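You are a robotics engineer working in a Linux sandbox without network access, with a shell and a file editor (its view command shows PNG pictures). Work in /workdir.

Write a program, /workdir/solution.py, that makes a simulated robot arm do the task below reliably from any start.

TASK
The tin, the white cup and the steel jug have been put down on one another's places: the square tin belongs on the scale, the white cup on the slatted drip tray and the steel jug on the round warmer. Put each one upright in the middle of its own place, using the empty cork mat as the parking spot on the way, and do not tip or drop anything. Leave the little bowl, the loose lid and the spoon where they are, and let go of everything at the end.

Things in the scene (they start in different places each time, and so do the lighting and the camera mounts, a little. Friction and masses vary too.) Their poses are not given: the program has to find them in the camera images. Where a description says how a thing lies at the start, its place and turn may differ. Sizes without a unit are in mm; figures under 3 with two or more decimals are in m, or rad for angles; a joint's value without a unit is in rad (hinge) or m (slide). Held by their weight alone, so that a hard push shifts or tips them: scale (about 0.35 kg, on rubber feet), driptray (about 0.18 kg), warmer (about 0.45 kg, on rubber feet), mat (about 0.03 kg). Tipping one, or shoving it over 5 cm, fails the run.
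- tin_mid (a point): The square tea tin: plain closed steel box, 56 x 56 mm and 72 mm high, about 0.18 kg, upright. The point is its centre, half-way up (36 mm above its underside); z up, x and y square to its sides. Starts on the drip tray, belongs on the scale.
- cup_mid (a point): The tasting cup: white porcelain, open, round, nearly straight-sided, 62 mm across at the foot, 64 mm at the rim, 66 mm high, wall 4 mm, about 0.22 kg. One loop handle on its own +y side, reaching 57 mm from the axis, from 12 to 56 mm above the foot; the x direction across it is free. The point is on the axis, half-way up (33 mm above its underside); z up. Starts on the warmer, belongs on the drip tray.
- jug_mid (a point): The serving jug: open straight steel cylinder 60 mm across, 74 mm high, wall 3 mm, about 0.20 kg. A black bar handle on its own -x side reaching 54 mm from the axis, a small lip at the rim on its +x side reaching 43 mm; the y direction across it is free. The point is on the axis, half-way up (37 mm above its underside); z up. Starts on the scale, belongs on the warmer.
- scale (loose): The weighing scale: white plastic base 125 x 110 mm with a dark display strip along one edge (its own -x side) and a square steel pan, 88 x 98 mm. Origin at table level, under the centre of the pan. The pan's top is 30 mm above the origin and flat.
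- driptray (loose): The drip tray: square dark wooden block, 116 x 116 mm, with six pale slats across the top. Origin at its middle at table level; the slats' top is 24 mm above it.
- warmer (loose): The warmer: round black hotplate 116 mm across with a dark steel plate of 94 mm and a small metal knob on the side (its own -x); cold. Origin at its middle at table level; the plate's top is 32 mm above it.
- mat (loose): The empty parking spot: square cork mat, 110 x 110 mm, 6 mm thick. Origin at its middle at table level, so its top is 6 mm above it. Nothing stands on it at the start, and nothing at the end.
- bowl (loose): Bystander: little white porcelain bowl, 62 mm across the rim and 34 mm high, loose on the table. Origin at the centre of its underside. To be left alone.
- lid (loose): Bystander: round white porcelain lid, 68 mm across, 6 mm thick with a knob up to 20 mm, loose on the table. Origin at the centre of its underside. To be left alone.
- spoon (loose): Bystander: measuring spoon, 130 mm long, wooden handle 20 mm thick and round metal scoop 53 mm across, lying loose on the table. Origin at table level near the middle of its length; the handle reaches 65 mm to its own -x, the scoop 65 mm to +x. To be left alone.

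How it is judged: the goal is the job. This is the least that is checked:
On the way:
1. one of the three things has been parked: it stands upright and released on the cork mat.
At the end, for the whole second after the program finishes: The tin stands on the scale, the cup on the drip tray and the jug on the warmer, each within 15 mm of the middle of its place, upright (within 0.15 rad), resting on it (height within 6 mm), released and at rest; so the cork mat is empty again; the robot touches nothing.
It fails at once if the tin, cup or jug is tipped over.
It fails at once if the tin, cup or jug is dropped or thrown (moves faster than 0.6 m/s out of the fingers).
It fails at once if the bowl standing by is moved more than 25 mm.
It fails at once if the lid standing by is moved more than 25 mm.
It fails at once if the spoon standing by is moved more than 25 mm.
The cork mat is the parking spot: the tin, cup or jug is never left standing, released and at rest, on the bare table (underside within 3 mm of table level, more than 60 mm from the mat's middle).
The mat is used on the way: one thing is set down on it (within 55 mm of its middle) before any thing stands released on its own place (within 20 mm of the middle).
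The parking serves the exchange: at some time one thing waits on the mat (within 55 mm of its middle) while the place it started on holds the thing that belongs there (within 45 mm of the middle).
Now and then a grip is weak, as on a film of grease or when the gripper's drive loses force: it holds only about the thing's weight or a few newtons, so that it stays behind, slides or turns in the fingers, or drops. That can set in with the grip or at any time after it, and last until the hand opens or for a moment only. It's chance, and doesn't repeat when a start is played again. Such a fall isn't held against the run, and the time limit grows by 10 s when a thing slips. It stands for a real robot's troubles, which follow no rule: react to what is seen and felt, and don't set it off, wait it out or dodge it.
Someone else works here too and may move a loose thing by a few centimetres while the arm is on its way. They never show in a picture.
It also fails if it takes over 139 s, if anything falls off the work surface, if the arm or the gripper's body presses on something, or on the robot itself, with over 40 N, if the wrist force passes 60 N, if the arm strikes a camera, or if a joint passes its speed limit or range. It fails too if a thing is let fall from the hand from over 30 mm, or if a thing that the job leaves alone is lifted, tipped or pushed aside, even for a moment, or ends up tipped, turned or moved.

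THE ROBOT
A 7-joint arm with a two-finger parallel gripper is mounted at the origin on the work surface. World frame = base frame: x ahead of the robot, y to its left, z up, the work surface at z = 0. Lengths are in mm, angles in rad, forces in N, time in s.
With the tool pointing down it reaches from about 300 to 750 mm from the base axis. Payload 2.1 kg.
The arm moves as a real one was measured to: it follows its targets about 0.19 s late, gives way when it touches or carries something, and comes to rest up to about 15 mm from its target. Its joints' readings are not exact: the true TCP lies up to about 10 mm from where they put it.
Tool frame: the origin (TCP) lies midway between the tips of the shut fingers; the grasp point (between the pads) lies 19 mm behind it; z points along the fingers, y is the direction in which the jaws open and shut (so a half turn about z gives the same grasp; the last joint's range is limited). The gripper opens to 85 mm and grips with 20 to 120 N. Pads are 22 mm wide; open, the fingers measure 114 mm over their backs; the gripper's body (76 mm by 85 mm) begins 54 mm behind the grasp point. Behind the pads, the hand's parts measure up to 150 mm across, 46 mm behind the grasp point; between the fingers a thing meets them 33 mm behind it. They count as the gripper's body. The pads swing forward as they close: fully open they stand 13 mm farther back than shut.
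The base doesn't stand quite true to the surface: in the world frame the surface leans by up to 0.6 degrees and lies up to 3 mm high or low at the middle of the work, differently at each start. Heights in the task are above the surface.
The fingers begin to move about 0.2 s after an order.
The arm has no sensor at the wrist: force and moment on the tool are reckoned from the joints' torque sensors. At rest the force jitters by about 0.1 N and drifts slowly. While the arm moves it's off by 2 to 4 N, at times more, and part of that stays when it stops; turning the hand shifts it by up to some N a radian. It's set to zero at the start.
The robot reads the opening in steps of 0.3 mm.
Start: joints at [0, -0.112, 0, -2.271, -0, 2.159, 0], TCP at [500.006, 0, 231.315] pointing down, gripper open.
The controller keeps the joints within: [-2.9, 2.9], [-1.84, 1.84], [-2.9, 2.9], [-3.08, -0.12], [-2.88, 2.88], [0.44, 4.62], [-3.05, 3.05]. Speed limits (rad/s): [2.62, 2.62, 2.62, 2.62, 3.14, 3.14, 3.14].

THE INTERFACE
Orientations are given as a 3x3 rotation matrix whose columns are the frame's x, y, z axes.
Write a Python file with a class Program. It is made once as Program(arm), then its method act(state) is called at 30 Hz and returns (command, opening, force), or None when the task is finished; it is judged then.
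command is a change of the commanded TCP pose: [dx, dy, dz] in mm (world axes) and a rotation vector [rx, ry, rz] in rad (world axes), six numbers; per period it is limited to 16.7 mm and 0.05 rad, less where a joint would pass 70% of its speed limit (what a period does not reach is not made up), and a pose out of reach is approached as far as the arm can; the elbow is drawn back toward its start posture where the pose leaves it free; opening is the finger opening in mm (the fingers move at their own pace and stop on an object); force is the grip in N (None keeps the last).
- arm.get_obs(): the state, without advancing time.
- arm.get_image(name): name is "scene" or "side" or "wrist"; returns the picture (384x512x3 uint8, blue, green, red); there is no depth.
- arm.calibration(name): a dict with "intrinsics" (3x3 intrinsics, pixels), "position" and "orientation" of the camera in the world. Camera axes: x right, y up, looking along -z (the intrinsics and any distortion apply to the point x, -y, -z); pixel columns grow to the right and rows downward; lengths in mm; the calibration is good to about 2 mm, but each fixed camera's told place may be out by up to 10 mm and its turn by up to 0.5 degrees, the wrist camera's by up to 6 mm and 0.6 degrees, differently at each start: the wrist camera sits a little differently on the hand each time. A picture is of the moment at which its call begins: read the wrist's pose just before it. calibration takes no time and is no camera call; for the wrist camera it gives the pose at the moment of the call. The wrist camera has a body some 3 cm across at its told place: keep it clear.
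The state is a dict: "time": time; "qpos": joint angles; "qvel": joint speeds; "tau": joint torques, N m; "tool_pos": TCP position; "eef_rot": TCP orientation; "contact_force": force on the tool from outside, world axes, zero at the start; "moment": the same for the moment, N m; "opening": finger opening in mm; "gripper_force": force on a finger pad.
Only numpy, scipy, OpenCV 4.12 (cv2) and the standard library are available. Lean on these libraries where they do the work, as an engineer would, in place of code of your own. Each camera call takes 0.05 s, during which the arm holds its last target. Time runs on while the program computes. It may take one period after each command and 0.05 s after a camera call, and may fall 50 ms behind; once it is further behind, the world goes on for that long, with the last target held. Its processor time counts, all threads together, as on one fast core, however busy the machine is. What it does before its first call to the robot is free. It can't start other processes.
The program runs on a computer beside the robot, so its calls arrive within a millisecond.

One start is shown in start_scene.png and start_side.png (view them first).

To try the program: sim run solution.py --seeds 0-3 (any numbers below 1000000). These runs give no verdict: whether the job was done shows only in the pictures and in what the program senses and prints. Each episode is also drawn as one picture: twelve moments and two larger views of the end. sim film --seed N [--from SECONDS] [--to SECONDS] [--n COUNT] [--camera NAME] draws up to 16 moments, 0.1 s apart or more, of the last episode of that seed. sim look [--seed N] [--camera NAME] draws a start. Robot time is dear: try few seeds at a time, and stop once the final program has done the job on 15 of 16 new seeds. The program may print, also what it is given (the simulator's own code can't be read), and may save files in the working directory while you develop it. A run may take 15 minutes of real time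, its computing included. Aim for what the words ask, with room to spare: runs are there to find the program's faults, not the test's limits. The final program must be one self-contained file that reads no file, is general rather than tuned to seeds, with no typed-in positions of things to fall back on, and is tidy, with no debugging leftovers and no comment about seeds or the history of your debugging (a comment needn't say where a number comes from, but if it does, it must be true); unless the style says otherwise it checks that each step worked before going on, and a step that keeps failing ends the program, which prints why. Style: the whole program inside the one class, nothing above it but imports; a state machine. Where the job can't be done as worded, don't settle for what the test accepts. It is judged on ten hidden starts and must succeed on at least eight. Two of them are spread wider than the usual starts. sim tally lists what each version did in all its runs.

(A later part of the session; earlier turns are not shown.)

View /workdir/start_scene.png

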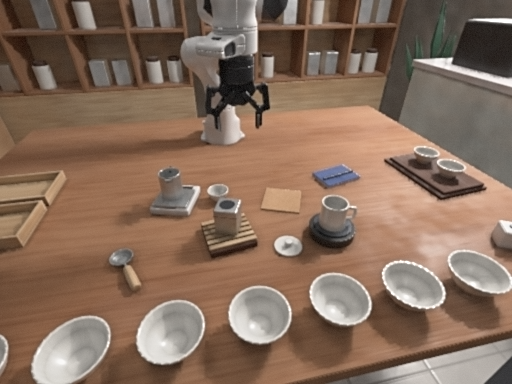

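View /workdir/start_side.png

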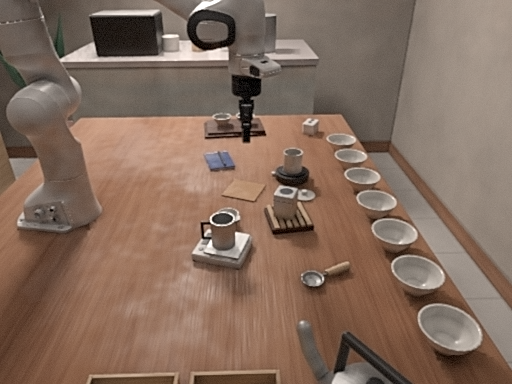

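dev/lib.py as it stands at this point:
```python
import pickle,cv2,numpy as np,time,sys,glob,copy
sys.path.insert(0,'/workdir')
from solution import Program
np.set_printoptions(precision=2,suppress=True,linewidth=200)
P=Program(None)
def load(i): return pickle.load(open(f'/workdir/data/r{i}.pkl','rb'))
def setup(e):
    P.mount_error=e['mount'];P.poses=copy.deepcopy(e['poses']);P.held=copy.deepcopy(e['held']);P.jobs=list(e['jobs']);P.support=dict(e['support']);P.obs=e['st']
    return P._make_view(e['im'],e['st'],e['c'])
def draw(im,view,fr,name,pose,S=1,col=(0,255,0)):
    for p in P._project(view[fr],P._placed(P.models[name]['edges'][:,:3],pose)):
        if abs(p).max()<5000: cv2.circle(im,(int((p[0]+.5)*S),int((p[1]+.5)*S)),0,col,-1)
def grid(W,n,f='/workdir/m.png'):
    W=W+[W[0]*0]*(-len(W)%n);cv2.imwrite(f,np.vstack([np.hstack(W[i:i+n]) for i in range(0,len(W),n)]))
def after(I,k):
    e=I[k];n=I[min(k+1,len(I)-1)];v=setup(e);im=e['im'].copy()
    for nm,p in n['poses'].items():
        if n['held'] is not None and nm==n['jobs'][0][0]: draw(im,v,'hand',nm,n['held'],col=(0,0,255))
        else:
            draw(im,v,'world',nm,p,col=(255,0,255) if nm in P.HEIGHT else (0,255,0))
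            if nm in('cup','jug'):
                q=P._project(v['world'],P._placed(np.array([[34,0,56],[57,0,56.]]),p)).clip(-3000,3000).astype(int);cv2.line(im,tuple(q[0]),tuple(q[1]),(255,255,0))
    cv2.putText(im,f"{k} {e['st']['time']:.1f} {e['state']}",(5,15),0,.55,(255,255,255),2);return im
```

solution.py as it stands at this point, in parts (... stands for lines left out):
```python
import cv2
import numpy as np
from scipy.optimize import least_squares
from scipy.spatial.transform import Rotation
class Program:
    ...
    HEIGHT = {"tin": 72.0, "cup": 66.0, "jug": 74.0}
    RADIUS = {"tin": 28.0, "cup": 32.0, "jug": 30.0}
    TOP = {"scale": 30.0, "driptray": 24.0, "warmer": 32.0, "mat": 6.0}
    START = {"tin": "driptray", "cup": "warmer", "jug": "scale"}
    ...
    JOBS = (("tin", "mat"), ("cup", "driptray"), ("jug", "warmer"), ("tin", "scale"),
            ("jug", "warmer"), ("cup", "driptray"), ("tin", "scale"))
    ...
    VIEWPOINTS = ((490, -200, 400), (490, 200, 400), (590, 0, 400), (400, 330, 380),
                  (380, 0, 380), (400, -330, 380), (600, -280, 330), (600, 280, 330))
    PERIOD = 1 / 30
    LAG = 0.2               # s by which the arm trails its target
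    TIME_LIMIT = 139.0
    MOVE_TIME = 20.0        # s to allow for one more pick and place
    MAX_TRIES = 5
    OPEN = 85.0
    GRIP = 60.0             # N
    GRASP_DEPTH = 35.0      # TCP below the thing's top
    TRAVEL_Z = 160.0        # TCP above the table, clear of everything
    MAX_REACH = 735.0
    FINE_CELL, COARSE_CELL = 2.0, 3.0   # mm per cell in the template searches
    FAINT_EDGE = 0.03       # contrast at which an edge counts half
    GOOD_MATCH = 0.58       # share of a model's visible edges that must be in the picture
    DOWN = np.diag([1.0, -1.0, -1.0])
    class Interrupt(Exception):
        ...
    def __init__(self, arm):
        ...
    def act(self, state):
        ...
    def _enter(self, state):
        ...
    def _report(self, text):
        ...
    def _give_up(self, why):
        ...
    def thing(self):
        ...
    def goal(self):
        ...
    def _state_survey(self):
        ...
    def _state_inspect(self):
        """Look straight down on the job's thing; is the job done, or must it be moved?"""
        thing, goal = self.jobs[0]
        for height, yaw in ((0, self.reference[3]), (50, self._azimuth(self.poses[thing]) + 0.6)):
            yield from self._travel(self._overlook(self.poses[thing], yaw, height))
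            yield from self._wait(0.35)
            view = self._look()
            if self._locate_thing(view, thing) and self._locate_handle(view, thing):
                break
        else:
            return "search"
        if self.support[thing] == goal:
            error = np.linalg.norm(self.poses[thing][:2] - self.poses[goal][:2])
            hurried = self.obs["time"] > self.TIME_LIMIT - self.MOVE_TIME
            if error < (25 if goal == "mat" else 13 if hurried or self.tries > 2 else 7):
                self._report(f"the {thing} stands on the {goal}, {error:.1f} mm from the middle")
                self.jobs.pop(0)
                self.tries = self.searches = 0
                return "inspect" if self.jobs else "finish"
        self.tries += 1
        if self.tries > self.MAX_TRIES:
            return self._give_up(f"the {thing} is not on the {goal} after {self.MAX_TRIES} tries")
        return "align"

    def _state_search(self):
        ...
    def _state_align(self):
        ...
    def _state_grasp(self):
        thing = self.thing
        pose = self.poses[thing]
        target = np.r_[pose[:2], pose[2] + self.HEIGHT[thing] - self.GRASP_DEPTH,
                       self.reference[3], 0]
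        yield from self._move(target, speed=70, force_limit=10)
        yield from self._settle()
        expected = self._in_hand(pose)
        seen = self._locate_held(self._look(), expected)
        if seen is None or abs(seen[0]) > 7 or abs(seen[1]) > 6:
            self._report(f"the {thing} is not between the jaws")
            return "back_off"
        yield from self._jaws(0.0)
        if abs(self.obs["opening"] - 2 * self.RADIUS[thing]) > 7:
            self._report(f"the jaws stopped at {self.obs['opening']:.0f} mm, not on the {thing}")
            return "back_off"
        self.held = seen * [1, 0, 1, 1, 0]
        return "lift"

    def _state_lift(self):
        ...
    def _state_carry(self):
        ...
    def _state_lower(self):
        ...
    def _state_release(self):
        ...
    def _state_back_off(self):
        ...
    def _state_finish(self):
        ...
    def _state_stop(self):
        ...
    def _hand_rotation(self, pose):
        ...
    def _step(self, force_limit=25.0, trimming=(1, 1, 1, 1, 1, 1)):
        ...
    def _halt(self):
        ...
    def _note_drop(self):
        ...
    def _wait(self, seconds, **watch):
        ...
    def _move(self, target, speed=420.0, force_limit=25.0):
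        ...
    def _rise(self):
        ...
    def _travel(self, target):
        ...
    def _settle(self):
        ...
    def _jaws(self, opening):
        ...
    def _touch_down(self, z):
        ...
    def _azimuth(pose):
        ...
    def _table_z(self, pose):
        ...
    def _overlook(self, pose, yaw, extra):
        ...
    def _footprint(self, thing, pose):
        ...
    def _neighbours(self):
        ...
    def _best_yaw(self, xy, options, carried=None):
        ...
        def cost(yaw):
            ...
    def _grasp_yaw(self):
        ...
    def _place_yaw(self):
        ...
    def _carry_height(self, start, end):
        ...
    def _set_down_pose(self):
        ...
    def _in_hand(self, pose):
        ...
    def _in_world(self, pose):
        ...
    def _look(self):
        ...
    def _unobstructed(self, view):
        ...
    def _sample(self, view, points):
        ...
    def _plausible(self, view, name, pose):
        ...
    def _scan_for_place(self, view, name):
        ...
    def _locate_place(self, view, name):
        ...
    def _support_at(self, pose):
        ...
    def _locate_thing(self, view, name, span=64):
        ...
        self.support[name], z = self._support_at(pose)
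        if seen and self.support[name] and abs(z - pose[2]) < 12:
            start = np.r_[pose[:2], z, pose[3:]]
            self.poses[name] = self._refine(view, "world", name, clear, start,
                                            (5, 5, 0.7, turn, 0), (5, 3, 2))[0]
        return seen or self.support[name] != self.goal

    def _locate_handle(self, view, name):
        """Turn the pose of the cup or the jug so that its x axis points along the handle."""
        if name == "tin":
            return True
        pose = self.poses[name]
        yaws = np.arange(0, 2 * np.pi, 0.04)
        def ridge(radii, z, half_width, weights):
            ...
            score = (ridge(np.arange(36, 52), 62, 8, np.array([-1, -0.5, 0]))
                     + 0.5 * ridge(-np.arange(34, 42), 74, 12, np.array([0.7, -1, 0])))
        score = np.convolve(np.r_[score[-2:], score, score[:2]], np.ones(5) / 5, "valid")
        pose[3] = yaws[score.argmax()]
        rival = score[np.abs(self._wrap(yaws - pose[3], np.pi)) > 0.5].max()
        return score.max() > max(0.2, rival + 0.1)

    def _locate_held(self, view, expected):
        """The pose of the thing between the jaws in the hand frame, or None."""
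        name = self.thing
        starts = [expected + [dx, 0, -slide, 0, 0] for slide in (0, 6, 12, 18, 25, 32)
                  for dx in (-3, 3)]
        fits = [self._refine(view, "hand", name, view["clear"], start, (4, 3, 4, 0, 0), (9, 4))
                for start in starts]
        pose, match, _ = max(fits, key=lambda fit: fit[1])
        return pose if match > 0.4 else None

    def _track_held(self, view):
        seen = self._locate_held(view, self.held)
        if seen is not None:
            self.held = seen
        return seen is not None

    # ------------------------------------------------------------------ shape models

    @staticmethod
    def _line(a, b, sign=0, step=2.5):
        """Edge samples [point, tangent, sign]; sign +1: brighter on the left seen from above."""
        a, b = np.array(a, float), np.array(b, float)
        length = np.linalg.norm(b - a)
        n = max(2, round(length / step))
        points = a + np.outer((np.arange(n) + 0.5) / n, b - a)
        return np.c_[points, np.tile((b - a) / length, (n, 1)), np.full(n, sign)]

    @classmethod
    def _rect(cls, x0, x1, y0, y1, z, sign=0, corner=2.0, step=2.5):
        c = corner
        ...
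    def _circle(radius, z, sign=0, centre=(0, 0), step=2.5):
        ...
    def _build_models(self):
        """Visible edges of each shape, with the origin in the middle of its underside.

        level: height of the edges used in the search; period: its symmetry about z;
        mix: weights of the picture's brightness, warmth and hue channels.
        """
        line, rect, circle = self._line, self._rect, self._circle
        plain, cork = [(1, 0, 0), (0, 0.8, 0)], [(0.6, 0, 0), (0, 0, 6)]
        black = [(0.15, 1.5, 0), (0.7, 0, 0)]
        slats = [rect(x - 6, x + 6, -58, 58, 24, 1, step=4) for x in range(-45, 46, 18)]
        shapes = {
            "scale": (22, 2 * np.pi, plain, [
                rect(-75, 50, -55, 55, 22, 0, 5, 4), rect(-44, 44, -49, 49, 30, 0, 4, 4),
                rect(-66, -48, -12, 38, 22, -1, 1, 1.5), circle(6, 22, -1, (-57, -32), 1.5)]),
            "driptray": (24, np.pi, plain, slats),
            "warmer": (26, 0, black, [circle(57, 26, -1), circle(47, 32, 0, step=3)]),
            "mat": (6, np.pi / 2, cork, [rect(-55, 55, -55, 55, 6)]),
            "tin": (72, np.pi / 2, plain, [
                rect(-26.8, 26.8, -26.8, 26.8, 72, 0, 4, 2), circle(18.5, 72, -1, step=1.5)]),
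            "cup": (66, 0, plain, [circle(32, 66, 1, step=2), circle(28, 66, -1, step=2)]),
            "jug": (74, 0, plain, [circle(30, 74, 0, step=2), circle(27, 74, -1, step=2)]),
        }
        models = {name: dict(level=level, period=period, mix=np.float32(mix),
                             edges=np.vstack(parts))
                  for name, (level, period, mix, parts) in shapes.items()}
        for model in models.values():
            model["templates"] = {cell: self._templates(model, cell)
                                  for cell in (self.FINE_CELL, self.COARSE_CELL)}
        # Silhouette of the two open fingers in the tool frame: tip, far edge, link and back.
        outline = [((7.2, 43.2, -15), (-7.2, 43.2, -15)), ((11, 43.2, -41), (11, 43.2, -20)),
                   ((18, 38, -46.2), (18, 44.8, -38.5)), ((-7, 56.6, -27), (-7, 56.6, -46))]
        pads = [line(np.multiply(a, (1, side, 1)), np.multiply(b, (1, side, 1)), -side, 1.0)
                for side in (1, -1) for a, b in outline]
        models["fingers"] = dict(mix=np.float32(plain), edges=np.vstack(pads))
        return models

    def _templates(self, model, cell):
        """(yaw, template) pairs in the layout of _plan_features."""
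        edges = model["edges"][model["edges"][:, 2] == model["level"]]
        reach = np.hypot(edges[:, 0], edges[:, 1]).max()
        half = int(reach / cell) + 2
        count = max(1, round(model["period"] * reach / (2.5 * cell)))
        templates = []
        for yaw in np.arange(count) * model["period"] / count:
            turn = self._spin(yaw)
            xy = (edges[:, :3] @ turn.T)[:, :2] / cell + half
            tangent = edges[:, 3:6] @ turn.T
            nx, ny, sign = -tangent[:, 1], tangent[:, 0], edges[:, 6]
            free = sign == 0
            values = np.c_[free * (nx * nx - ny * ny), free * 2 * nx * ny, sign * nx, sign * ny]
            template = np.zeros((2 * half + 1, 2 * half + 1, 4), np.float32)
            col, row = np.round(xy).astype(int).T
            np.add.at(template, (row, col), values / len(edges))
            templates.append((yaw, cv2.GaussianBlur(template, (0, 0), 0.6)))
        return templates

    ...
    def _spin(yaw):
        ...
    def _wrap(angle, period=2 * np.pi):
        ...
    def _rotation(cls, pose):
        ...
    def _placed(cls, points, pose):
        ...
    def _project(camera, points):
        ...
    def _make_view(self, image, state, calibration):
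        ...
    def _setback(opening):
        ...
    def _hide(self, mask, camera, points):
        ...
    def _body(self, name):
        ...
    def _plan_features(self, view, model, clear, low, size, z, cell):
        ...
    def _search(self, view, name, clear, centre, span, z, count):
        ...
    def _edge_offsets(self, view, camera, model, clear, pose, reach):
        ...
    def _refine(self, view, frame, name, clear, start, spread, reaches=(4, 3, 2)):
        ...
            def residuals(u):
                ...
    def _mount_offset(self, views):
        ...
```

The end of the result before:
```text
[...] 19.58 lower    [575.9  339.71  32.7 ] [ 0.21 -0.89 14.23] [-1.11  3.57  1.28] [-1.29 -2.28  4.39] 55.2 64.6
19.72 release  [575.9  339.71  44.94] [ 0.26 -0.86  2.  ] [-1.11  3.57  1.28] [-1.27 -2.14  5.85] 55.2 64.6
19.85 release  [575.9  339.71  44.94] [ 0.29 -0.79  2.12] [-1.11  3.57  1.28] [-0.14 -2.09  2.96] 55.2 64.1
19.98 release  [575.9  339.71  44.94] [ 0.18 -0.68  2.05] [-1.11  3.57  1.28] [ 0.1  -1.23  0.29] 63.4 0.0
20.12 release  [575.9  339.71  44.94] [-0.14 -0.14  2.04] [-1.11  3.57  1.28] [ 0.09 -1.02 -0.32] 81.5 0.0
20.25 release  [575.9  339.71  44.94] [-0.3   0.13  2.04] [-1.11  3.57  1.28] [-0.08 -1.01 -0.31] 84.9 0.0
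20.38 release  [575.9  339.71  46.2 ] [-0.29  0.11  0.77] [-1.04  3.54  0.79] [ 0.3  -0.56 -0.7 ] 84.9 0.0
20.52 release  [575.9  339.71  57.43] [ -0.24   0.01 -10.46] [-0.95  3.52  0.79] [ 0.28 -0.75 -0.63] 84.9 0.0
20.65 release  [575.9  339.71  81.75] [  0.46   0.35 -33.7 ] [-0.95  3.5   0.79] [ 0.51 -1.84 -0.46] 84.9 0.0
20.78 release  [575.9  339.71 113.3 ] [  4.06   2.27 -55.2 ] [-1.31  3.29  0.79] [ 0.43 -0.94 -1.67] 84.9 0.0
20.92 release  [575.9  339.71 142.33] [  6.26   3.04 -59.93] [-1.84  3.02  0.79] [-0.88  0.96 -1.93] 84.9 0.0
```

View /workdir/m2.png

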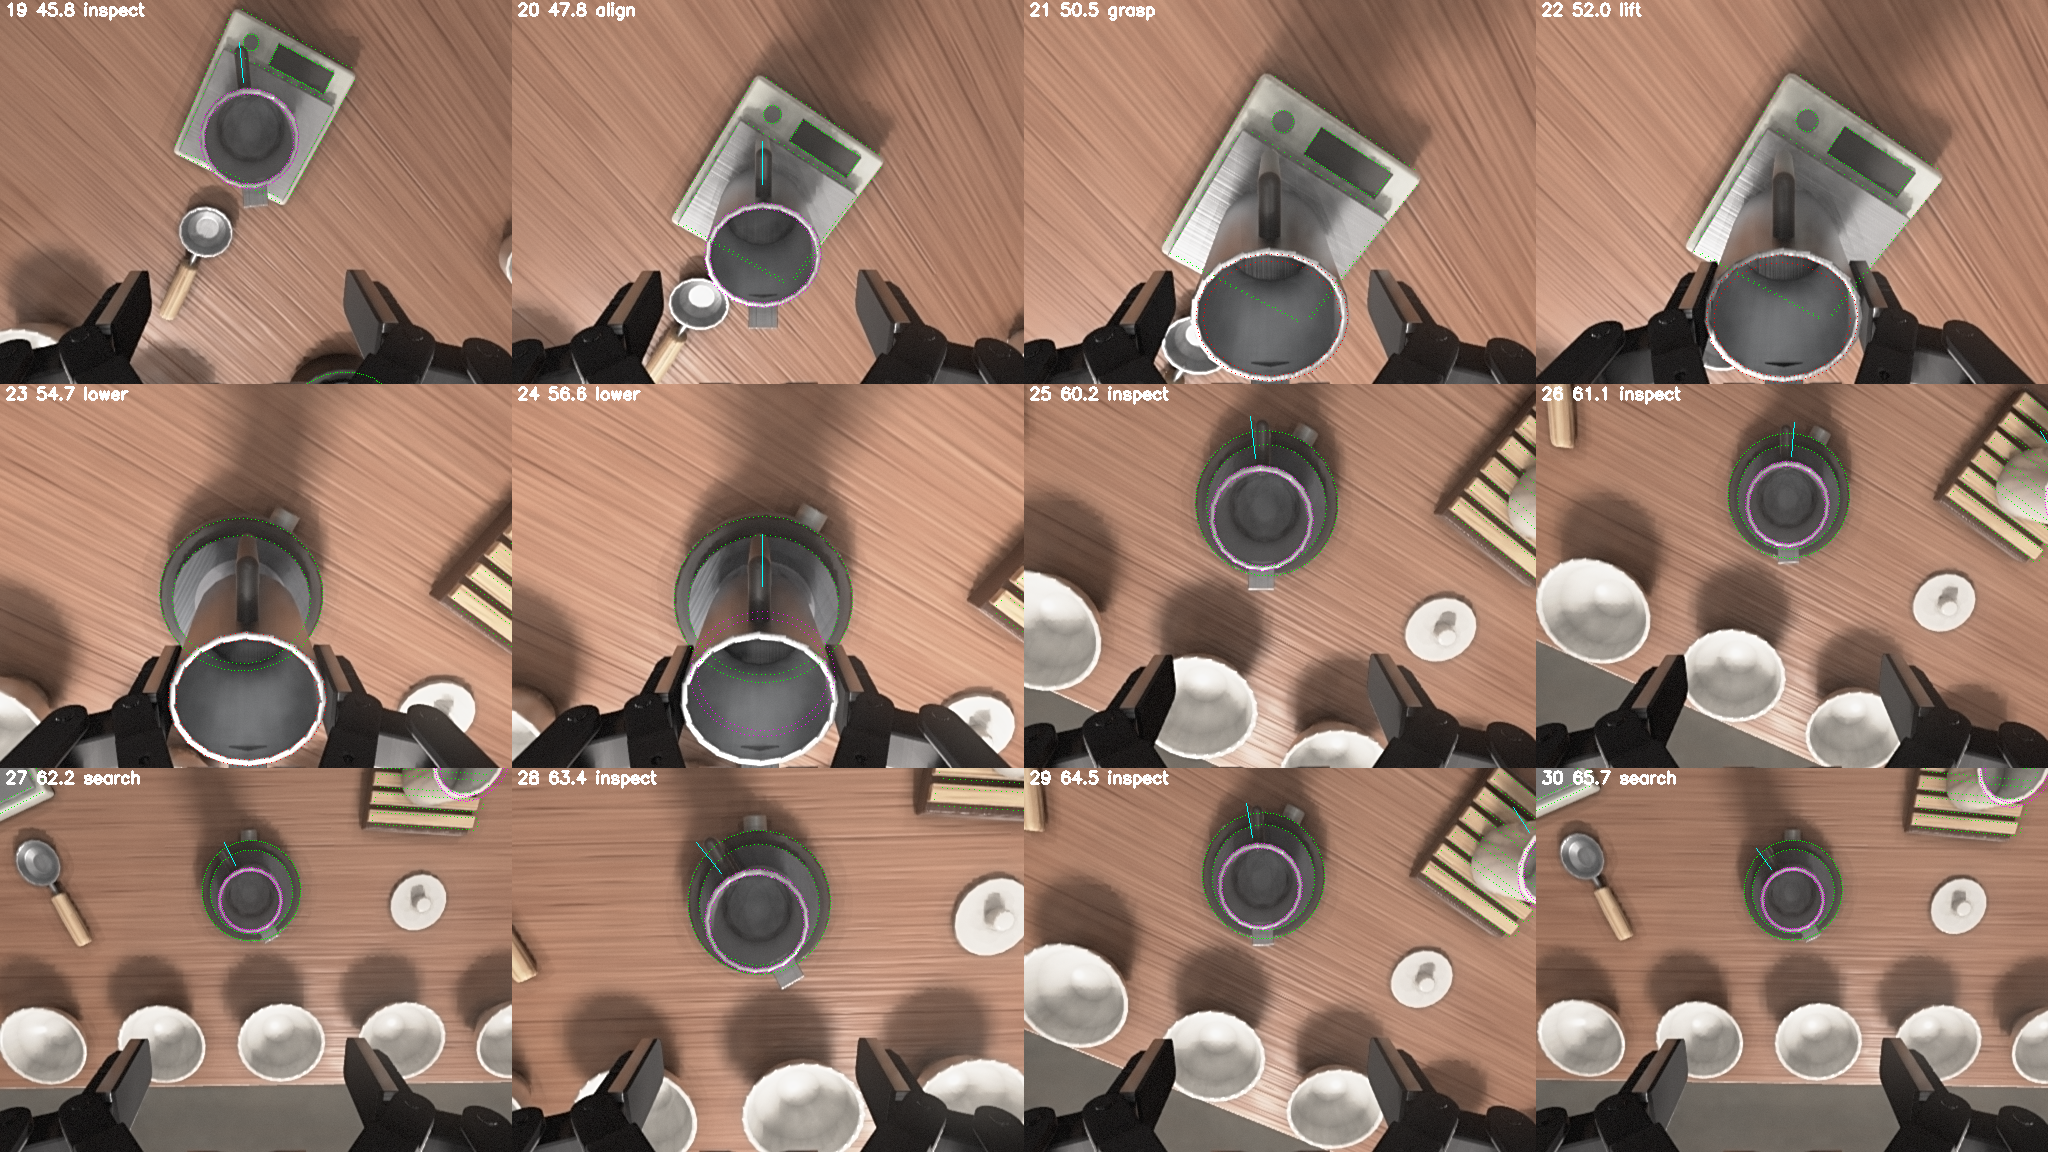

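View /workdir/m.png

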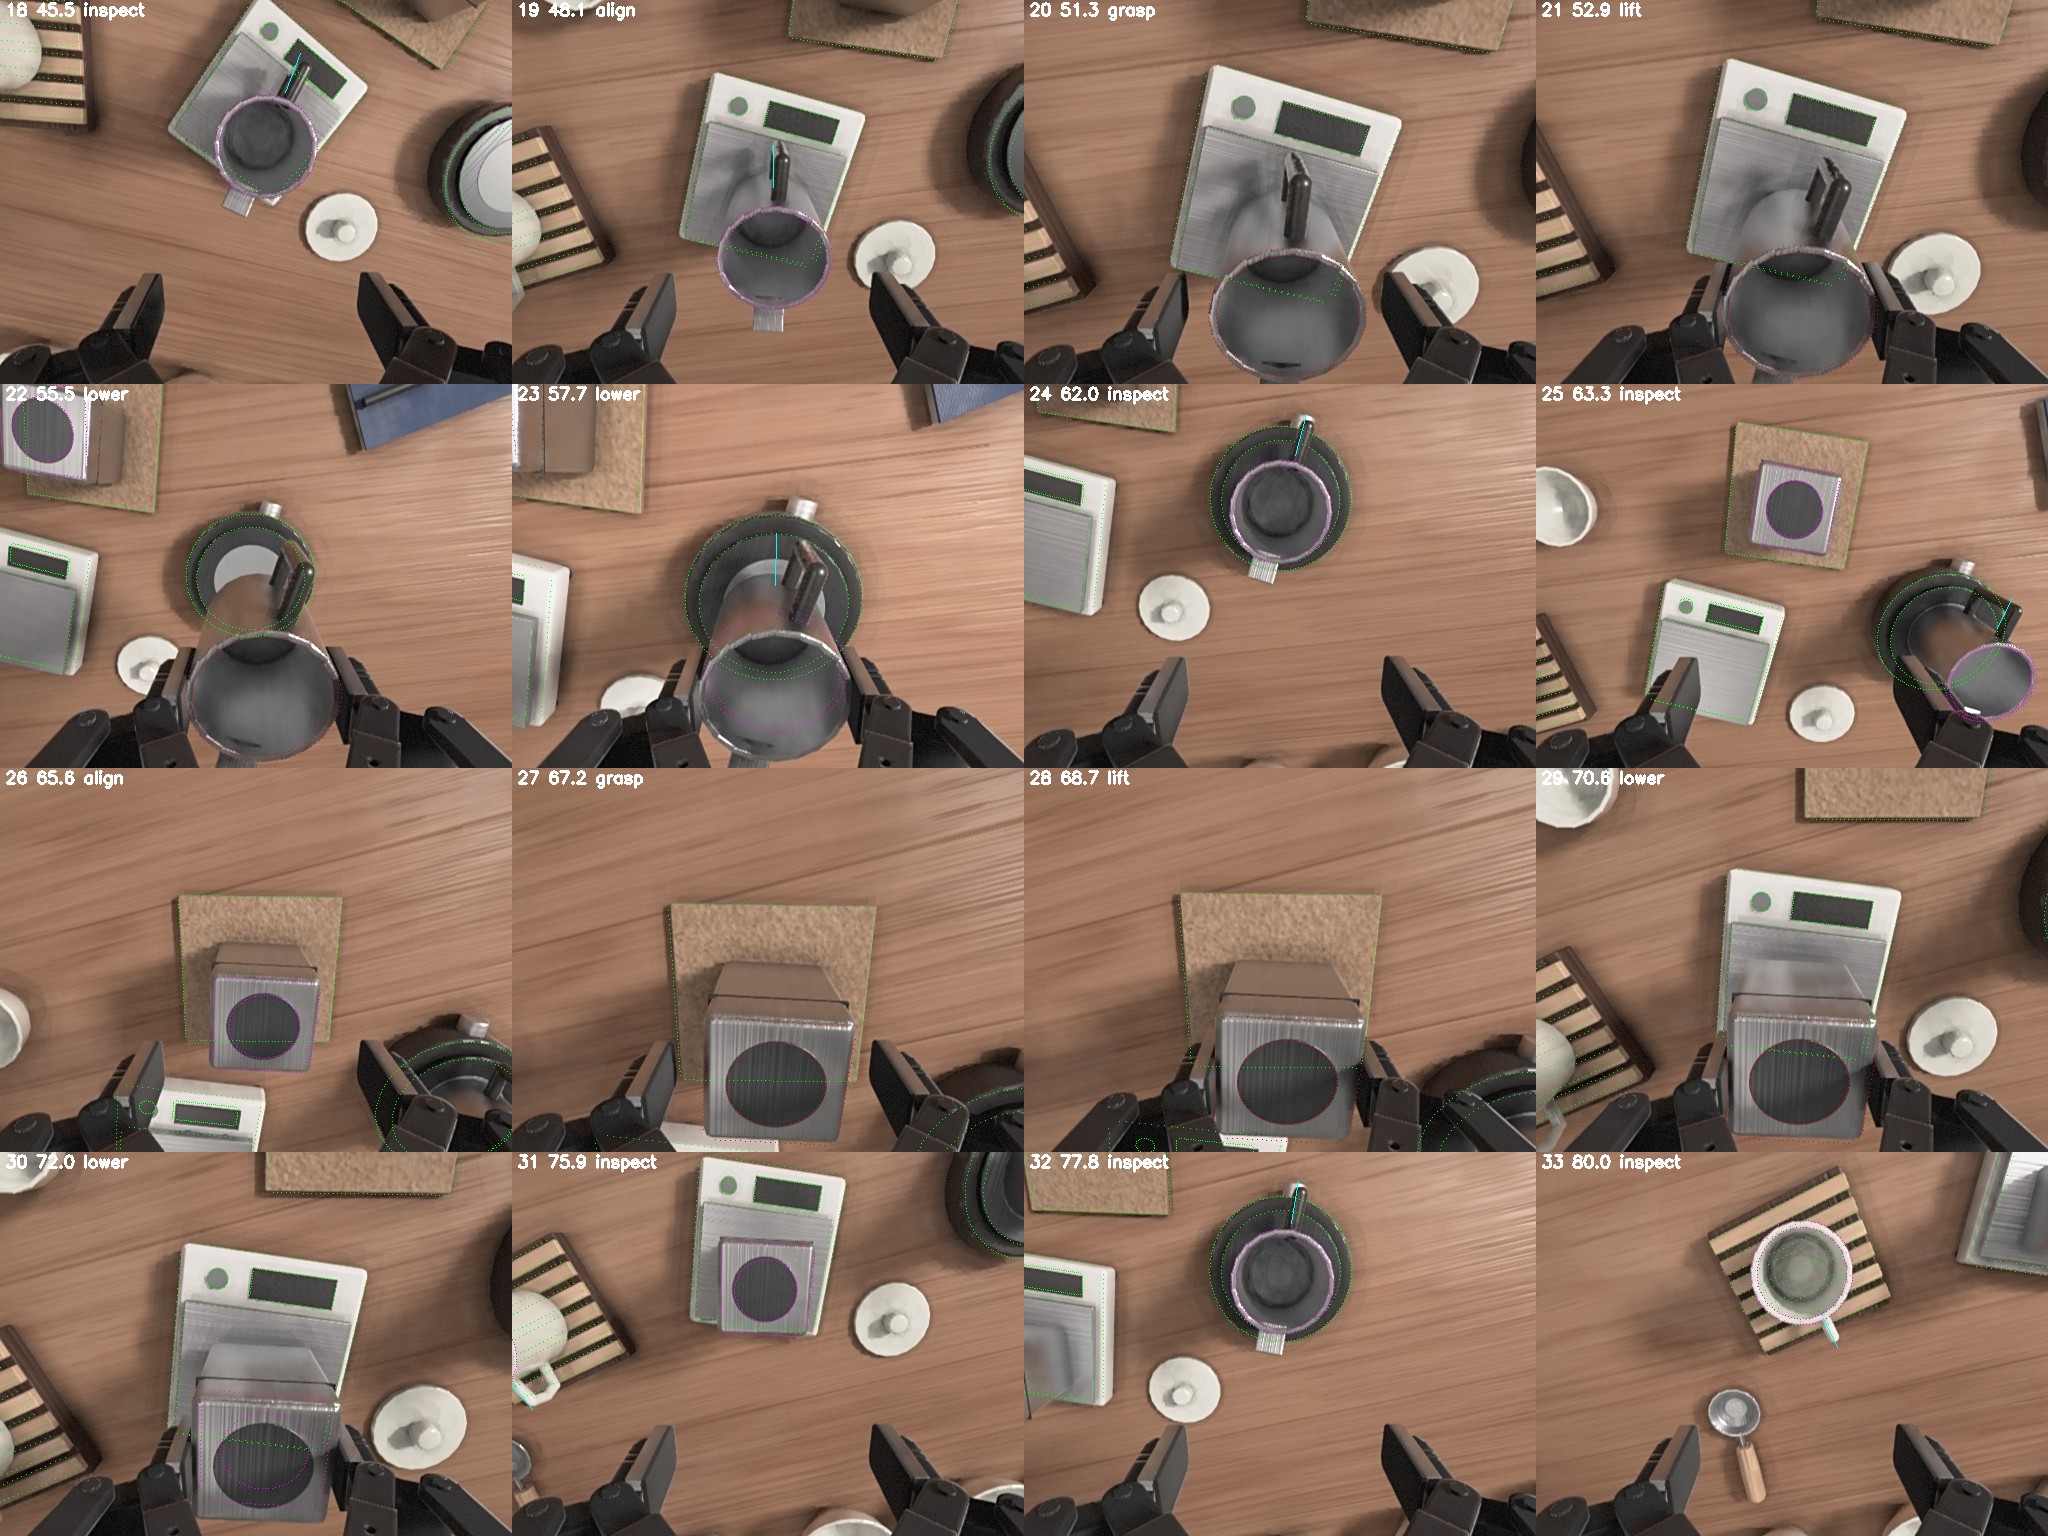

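```bash
cd /workdir; cat > dev/gf.py <<'E'
from lib import *
for i in sys.argv[1:]:
    L,I,EV=load(i);print(i);last=None;s=''
    for st,state,ref,tr in L:
        g=st['gripper_force']
        if last is None or abs(g-last)>6:
            s+=f"[{st['time']:.1f} {state[:4]} {g:.0f}N {st['opening']:.1f}] ";last=g
            if g==0: print(s);s=''
E
python3 dev/gf.py 654617466705 819817786704
cat > dev/t2.py <<'E'
from lib import *
from scipy.spatial.transform import Rotation as R
for i in sys.argv[1:]:
    L,I,EV=load(i)
    for k,e in enumerate(I):
        if e['state'] in('align','grasp','lower'):
            l=min(L,key=lambda l:abs(l[0]['time']-e['st']['time']))
            print(k,e['state'],np.degrees(R.from_matrix(P._hand_rotation(l[2])@P.DOWN@e['st']['eef_rot'].T).as_rotvec()),np.degrees(l[3][3:]),e['poses'][e['jobs'][0][0]])
E
python3 dev/t2.py 654617466705
```

```text
654617466705
[0.0 surv 0N 85.5] 
[12.7 gras 63N 56.0] [13.1 lift 48N 55.5] [13.2 lift 27N 55.8] [19.0 lowe 21N 55.8] [19.6 lowe 64N 55.2] [19.9 rele 0N 58.9] 
[31.4 gras 67N 61.1] [38.7 rele 0N 64.8] 
[51.0 gras 66N 59.4] [58.3 rele 0N 63.1] 
819817786704
[0.0 surv 0N 85.5] 
[12.8 gras 68N 54.9] [13.3 lift 39N 55.5] [13.4 lift 32N 55.5] [20.8 rele 61N 55.2] [21.1 rele 0N 58.6] 
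[31.9 gras 67N 61.1] [41.9 rele 0N 64.8] 
[51.8 gras 63N 59.1] [51.9 gras 45N 58.3] [52.1 lift 35N 58.0] [59.8 rele 63N 57.7] [60.0 rele 0N 61.1] 
[67.7 gras 64N 55.5] [73.9 rele 0N 59.1] 
5 align [ 0.24  0.13 -0.07] [ 0.51 -0.48 -1.02] [558.7  124.92  30.86   1.33   0.  ]
6 grasp [-0.   -0.05  0.04] [ 0.41 -0.66 -0.66] [558.42 126.25  31.     1.22   0.  ]
8 lower [-1.18 -0.42  0.14] [-0.85  0.4  -0.45] [558.42 126.25  31.     1.22   0.  ]
9 lower [ 0.35  0.23 -0.12] [ 0.23 -0.86 -0.76] [558.42 126.25  31.     1.22   0.  ]
12 align [ 0.03  0.24 -0.08] [-0.55 -0.43 -0.6 ] [685.98 -53.92  36.71   1.88   0.  ]
13 grasp [0.01 0.01 0.01] [-0.4  -0.66 -0.57] [686.17 -52.46  37.17   1.88   0.  ]
15 lower [-0.17 -1.36  0.88] [-0.47 -0.68  0.75] [686.17 -52.46  37.17   1.88   0.  ]
16 lower [ 0.4   0.15 -0.21] [ 0.66 -0.65  0.37] [686.17 -52.46  37.17   1.88   0.  ]
20 align [-0.31 -0.22 -0.3 ] [ 0.35 -1.    0.07] [ 554.84 -353.47   35.91    4.08    0.  ]
21 grasp [-0.02  0.01  0.03] [-0.92 -0.23 -0.59] [ 555.01 -352.59   35.16    4.08    0.  ]
23 lower [-0.55  0.    0.11] [-0.96  0.97 -0.76] [ 555.01 -352.59   35.16    4.08    0.  ]
24 lower [0.14 0.03 0.02] [-1.16 -0.76 -0.5 ] [ 555.01 -352.59   35.16    4.08    0.  ]
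```

```bash
cd /workdir; cat > dev/ed.py <<'E'
class Ed:
    def __init__(s): s.s=open('/workdir/solution.py').read()
    def r(s,a,b):
        assert s.s.count(a)==1,(s.s.count(a),a); s.s=s.s.replace(a,b)
    def f(s,name,body):
        a=s.s.index(f'    def {name}('); import re
        m=re.search(r'\n\n    (def |@|# ---)',s.s[a:]); b=a+m.start() if m else len(s.s)-1
        s.s=s.s[:a]+body.strip('\n')+s.s[b:]
    def w(s): open('/workdir/solution.py','w').write(s.s)
E
cat > dev/e1.py <<'E'
from ed import Ed
e=Ed()
e.r("circle(30, 74, 0, step=2)","circle(30, 74, 1, step=2)")
e.r("""count = max(1, round(model["period"] * reach / (2.5 * cell)))""","""count = max(1, round(model["period"] * max(reach, 70) / (2.5 * cell)))""")
e.f("_locate_handle",'''
    def _handle_scores(self, view, name):
        """For each of YAWS, how well the picture shows the cup's or jug's handle there."""
        pose = self.poses[name]
        rim = self._circle(self.RADIUS[name] - 1.7, self.HEIGHT[name])[:, :3] + pose[:3]
        rim_light, rim_warmth, _ = np.median(self._sample(view, rim), axis=0)

        def bar(radii, z, half):
            """Both flanks' contrast, and the brightness and greyness, along a radial bar."""
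            across = (0, half - 2, 2 - half, half + 2, -2 - half)
            own = np.array([(r, y, z) for y in across for r in radii])
            points = np.vstack([own @ self._spin(yaw).T for yaw in self.YAWS]) + pose[:3]
            shade = self._sample(view, points).reshape(len(self.YAWS), 5, len(radii), 3)
            steps = np.linalg.norm((shade[:, 1:3] - shade[:, 3:5]) * [1, 2, 0], axis=3)
            inside = np.median(shade[:, :3], axis=1)
            grey = np.clip(2 - (inside[..., 1] - rim_warmth) / 0.1, 0, 1)
            return np.tanh(steps.min(1) / 0.2), inside[..., 0] - rim_light, grey

        if name == "cup":
            flanks, light, grey = bar(np.arange(36, 53), 54, 3.8)
            scores = ((0.3 + 0.7 * flanks) * grey * np.clip((light + 1.0) / 0.4, 0, 1)).mean(1)
        else:
            flanks, light, grey = bar(np.arange(35, 52), 64, 3.8)
            scores = 0.5 * (flanks * np.clip(-light / 0.5, 0, 1)).mean(1)
            flanks, light, grey = bar(-np.arange(33, 42), 74, 8.0)
            scores += 0.5 * (flanks * grey * np.clip((light + 1.1) / 0.4, 0, 1)).mean(1)
        return np.convolve(np.r_[scores[-1], scores, scores[0]], np.ones(3) / 3, "valid")
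''')
e.r("    DOWN = np","    YAWS = np.arange(160) * np.pi / 80\n    DOWN = np")
e.f("_locate_held",'''
    def _locate_held(self, view, expected):
        """The pose of the thing between the jaws in the hand frame, or None.

        It may have slid along the fingers, or swung about the line between the pads.
        """
        name = self.thing
        pivot = np.array([0, 0, self.GRASP_DEPTH - 16.0])

        def fit(slide, swing):
            start = expected + [0, 0, -slide, 0, swing]
            start[:3] = self._placed(start[:3] - pivot, np.r_[pivot, 0, swing])
            top = self._placed(np.array([0, 0, self.HEIGHT[name]]), start)
            pose, match, visible = self._refine(
                view, "hand", name + " top", view["clear"], np.r_[top, start[3:]],
                (4, 3, 4, 0.05 * (name == "tin"), 0.06), (9, 5, 3))
            pose[:3] = self._placed(np.array([0, 0, -self.HEIGHT[name]]), pose)
            return pose, match * min(1.0, visible / 0.6)

        pose, match = max((fit(slide, 0) for slide in (0, 4, -4)), key=lambda f: f[1])
        if match < 0.62:
            fits = [fit(slide, swing) for slide in (0, 8, 16, 24) for swing in (0, -0.3, 0.3)]
            pose, match = max(fits + [(pose, match + 0.05)], key=lambda f: f[1])
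        return pose if match > 0.42 else None
''')
e.r('''        # Silhouette of''','''        for name, height in self.HEIGHT.items():
            models[name + " top"] = dict(mix=models[name]["mix"],
                                         edges=models[name]["edges"] - np.eye(7)[2] * height)
        # Silhouette of''')
e.w()
E
python3 dev/e1.py; cat > dev/t3.py <<'E'
from lib import *
W=[]
for i in sys.argv[1:]:
    L,I,EV=load(i)
    for k,e in enumerate(I):
        v=setup(e);n=P.thing
        if e['state'] in('inspect','align'):
            t=time.time();ok=P._locate_thing(v,n);s=f"{k} {e['state']} {n} {ok} {P.poses[n]} {P.support[n]} q={P._refine(v,'world',n,v['clear'],P.poses[n],(0,)*5,())[1]:.2f} t={time.time()-t:.2f}"
            if n!='tin':
                sc=P._handle_scores(v,n);y=P.YAWS[sc.argmax()];s+=f" yaw {y:.2f} best {sc.max():.2f} rival {sc[abs(P._wrap(P.YAWS-y))>.5].max():.2f}"
            print(s)
        elif e['state'] in('grasp','lift','lower'):
            ex=P.held if P.held is not None else P._in_hand(P.poses[n]);t=time.time()
            r=P._locate_held(v,ex);print('     ',k,e['state'],n,ex,r,r is not None and round(P._refine(v,'hand',n,v['clear'],r,(0,)*5,())[1],2),round(time.time()-t,2))
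E
python3 dev/t3.py 654617466705 819817786704
```

```text
4 inspect tin True [558.7  124.92  30.86   1.33   0.  ] driptray q=0.80 t=0.25
5 align tin True [558.42 126.25  31.     1.22   0.  ] driptray q=0.73 t=0.25
      6 grasp tin [ -0.79  -0.5  -35.12   1.47   0.  ] [ -3.47   0.1  -34.63   1.49   0.02] 0.74 0.02
      7 lift tin [ -1.01  -0.   -35.68   1.47   0.  ] [ -2.32  -0.29 -34.6    1.51  -0.  ] 0.74 0.02
      8 lower tin [ -2.54  -0.28 -34.35   1.47   0.  ] [ -3.73  -0.25 -33.81   1.48   0.01] 0.73 0.02
      9 lower tin [ -2.58  -0.25 -34.25   1.47   0.  ] [ -6.95  -0.23 -33.18   1.56   0.05] 0.74 0.02
10 inspect tin True [574.58 336.73  12.01   1.58   0.  ] mat q=0.77 t=0.17
11 inspect cup True [685.98 -53.92  36.71   0.     0.  ] warmer q=0.93 t=0.05 yaw 1.88 best 0.83 rival 0.10
12 align cup True [686.17 -52.46  37.17   1.88   0.  ] warmer q=0.87 t=0.06 yaw 1.88 best 0.91 rival 0.27
      13 grasp cup [ -0.6   -1.29 -29.15   3.14   0.  ] [  0.1   -1.01 -29.36   3.14  -0.01] 0.65 0.02
      14 lift cup [ -0.79  -0.   -28.89   3.14   0.  ] [ -0.54   0.16 -30.6    3.14   0.  ] 0.77 0.01
      15 lower cup [ -0.5    0.17 -30.65   3.14   0.  ] [  0.72   0.17 -30.66   3.14  -0.01] 0.63 0.02
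      16 lower cup [ -0.75   0.15 -29.98   3.14   0.  ] [  1.41   0.14 -31.03   3.14  -0.02] 0.64 0.02
17 inspect cup True [566.56 128.81  28.76   2.68   0.  ] driptray q=0.87 t=0.19 yaw 2.67 best 0.92 rival 0.03
18 inspect cup True [568.08 128.39  29.38   1.84   0.  ] driptray q=0.89 t=0.20 yaw 2.71 best 0.87 rival 0.04
19 inspect jug True [ 554.82 -353.41   35.76    0.      0.  ] scale q=0.73 t=0.44 yaw 4.08 best 0.81 rival 0.34
20 align jug True [ 555.   -352.52   35.13    4.08    0.  ] scale q=0.79 t=0.44 yaw 4.08 best 0.74 rival 0.37
      21 grasp jug [ -0.05  -1.44 -39.43   3.14   0.  ] [ -0.04  -0.95 -37.92   3.14  -0.  ] 0.73 0.02
      22 lift jug [  4.22  -0.   -42.56   3.14   0.  ] [ -0.66  -0.23 -37.43   3.14  -0.  ] 0.72 0.02
      23 lower jug [  4.99  -0.68 -42.7    3.14   0.  ] [  0.13  -0.29 -38.2    3.14  -0.  ] 0.85 0.02
      24 lower jug [ -0.16  -0.28 -38.08   3.14   0.  ] [ -0.75  -0.24 -37.73   3.14   0.  ] 0.85 0.01
25 inspect jug True [686.34 -63.27  37.44   3.68   0.  ] warmer q=0.89 t=0.06 yaw 3.69 best 0.76 rival 0.22
26 inspect jug True [686.37 -63.79  36.89   3.8    0.  ] warmer q=0.93 t=0.05 yaw 3.69 best 0.70 rival 0.19
28 inspect jug True [685.72 -63.36  37.15   3.56   0.  ] warmer q=0.89 t=0.05 yaw 3.69 best 0.75 rival 0.20
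29 inspect jug True [686.6  -63.76  37.23   3.8    0.  ] warmer q=0.94 t=0.05 yaw 3.69 best 0.68 rival 0.18
31 inspect jug True [685.69 -63.38  37.28   3.8    0.  ] warmer q=0.89 t=0.05 yaw 3.69 best 0.76 rival 0.21
32 inspect jug True [686.59 -63.83  37.3    3.8    0.  ] warmer q=0.94 t=0.05 yaw 3.69 best 0.70 rival 0.20
34 inspect jug True [685.72 -63.4   37.31   5.76   0.  ] warmer q=0.89 t=0.05 yaw 3.65 best 0.76 rival 0.21
35 inspect jug True [686.6  -63.82  37.25   3.8    0.  ] warmer q=0.94 t=0.05 yaw 3.69 best 0.71 rival 0.20
4 inspect tin True [ 569.53 -242.35   35.08    1.28    0.  ] driptray q=0.72 t=0.24
5 align tin True [ 569.38 -240.4    36.12    1.33    0.  ] driptray q=0.72 t=0.24
      6 grasp tin [ -0.16   0.09 -38.38   1.62   0.  ] [ -3.3    0.57 -38.67   1.61   0.03] 0.72 0.03
      7 lift tin [ -0.7    0.   -38.48   1.62   0.  ] [ -1.28  -0.27 -36.71   1.62  -0.  ] 0.75 0.02
      8 lower tin [ -1.31  -0.29 -36.89   1.62   0.  ] [ -1.76  -0.34 -36.54   1.62   0.  ] 0.72 0.02
      9 lower tin [ -1.33  -0.36 -36.75   1.62   0.  ] [ -6.67  -0.36 -36.11   1.57   0.07] 0.74 0.02
10 inspect tin True [432.02  55.25  15.45   1.36   0.  ] mat q=0.68 t=0.17
11 inspect cup True [562.52 178.13  43.16   0.     0.  ] warmer q=0.90 t=0.06 yaw 1.06 best 0.96 rival 0.20
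12 align cup True [563.56 179.4   43.42   1.08   0.  ] warmer q=0.85 t=0.06 yaw 1.06 best 0.74 rival 0.50
      13 grasp cup [ -0.78   0.77 -29.54  -0.     0.  ] [  2.66   1.57 -30.42  -0.    -0.04] 0.72 0.02
      14 lift cup [ -1.23   0.   -28.86  -0.     0.  ] [  1.67   0.35 -31.43  -0.    -0.03] 0.75 0.02
      15 lower cup [ -1.16   0.37 -30.01  -0.     0.  ] [ -0.6    0.44 -30.7   -0.    -0.  ] 0.79 0.02
      16 lower cup [ -0.87   0.43 -30.58  -0.     0.  ] [  0.43   0.4  -31.27  -0.    -0.01] 0.79 0.02
17 inspect cup True [ 572.19 -240.72   33.31    0.28    0.  ] driptray q=0.85 t=0.20 yaw 0.24 best 0.94 rival 0.01
18 inspect jug True [585.26 -36.33  39.93   0.     0.  ] scale q=0.70 t=0.43 yaw 2.95 best 0.72 rival 0.32
19 align jug True [585.36 -35.04  39.61   3.04   0.  ] scale q=0.68 t=0.42 yaw 2.95 best 0.87 rival 0.24
      20 grasp jug [ -0.98  -0.45 -37.71   3.14   0.  ] [  1.14   0.62 -37.7    3.14  -0.03] 0.59 0.11
      21 lift jug [ -1.53   0.   -37.14   3.14   0.  ] [ -0.24   0.1  -39.17   3.14  -0.02] 0.55 0.1
      22 lower jug [ -1.82  -0.06 -38.69   3.14   0.  ] [ -5.2    1.26 -35.06   3.14   0.02] 0.51 0.1
      23 lower jug [ -1.68  -0.1  -38.92   3.14   0.  ] [ -1.91   0.71 -37.72   3.14  -0.  ] 0.52 0.1
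24 inspect jug True [558.38 175.53  43.03   3.03   0.  ] warmer q=0.85 t=0.06 yaw 2.75 best 0.82 rival 0.28
25 inspect tin True [432.17  55.02  14.65   1.34   0.  ] mat q=0.69 t=0.18
26 align tin True [433.68  57.58  14.26   1.28   0.  ] mat q=0.67 t=0.17
      27 grasp tin [ -0.36   0.05 -36.93   1.51   0.  ] [ -5.4   -0.11 -33.98   1.51   0.03] 0.7 0.03
      28 lift tin [ -2.95  -0.   -33.93   1.51   0.  ] [-10.15  -0.33 -31.99   1.5    0.07] 0.72 0.02
      29 lower tin [ -3.95  -0.27 -33.7    1.51   0.  ] [ -9.11  -0.29 -32.1    1.5    0.05] 0.71 0.02
      30 lower tin [ -3.95  -0.27 -33.79   1.51   0.  ] [ -9.47  -0.29 -32.11   1.5    0.06] 0.72 0.02
31 inspect tin True [580.35 -40.27  38.7    1.27   0.  ] scale q=0.59 t=0.50
32 inspect jug True [558.34 175.45  43.05   2.76   0.  ] warmer q=0.84 t=0.06 yaw 2.75 best 0.81 rival 0.32
33 inspect cup True [ 571.22 -240.24   32.86    0.24    0.  ] driptray q=0.84 t=0.20 yaw 0.27 best 0.91 rival 0.01
34 inspect tin True [578.24 -41.49  39.88   1.29   0.  ] scale q=0.74 t=0.50
```

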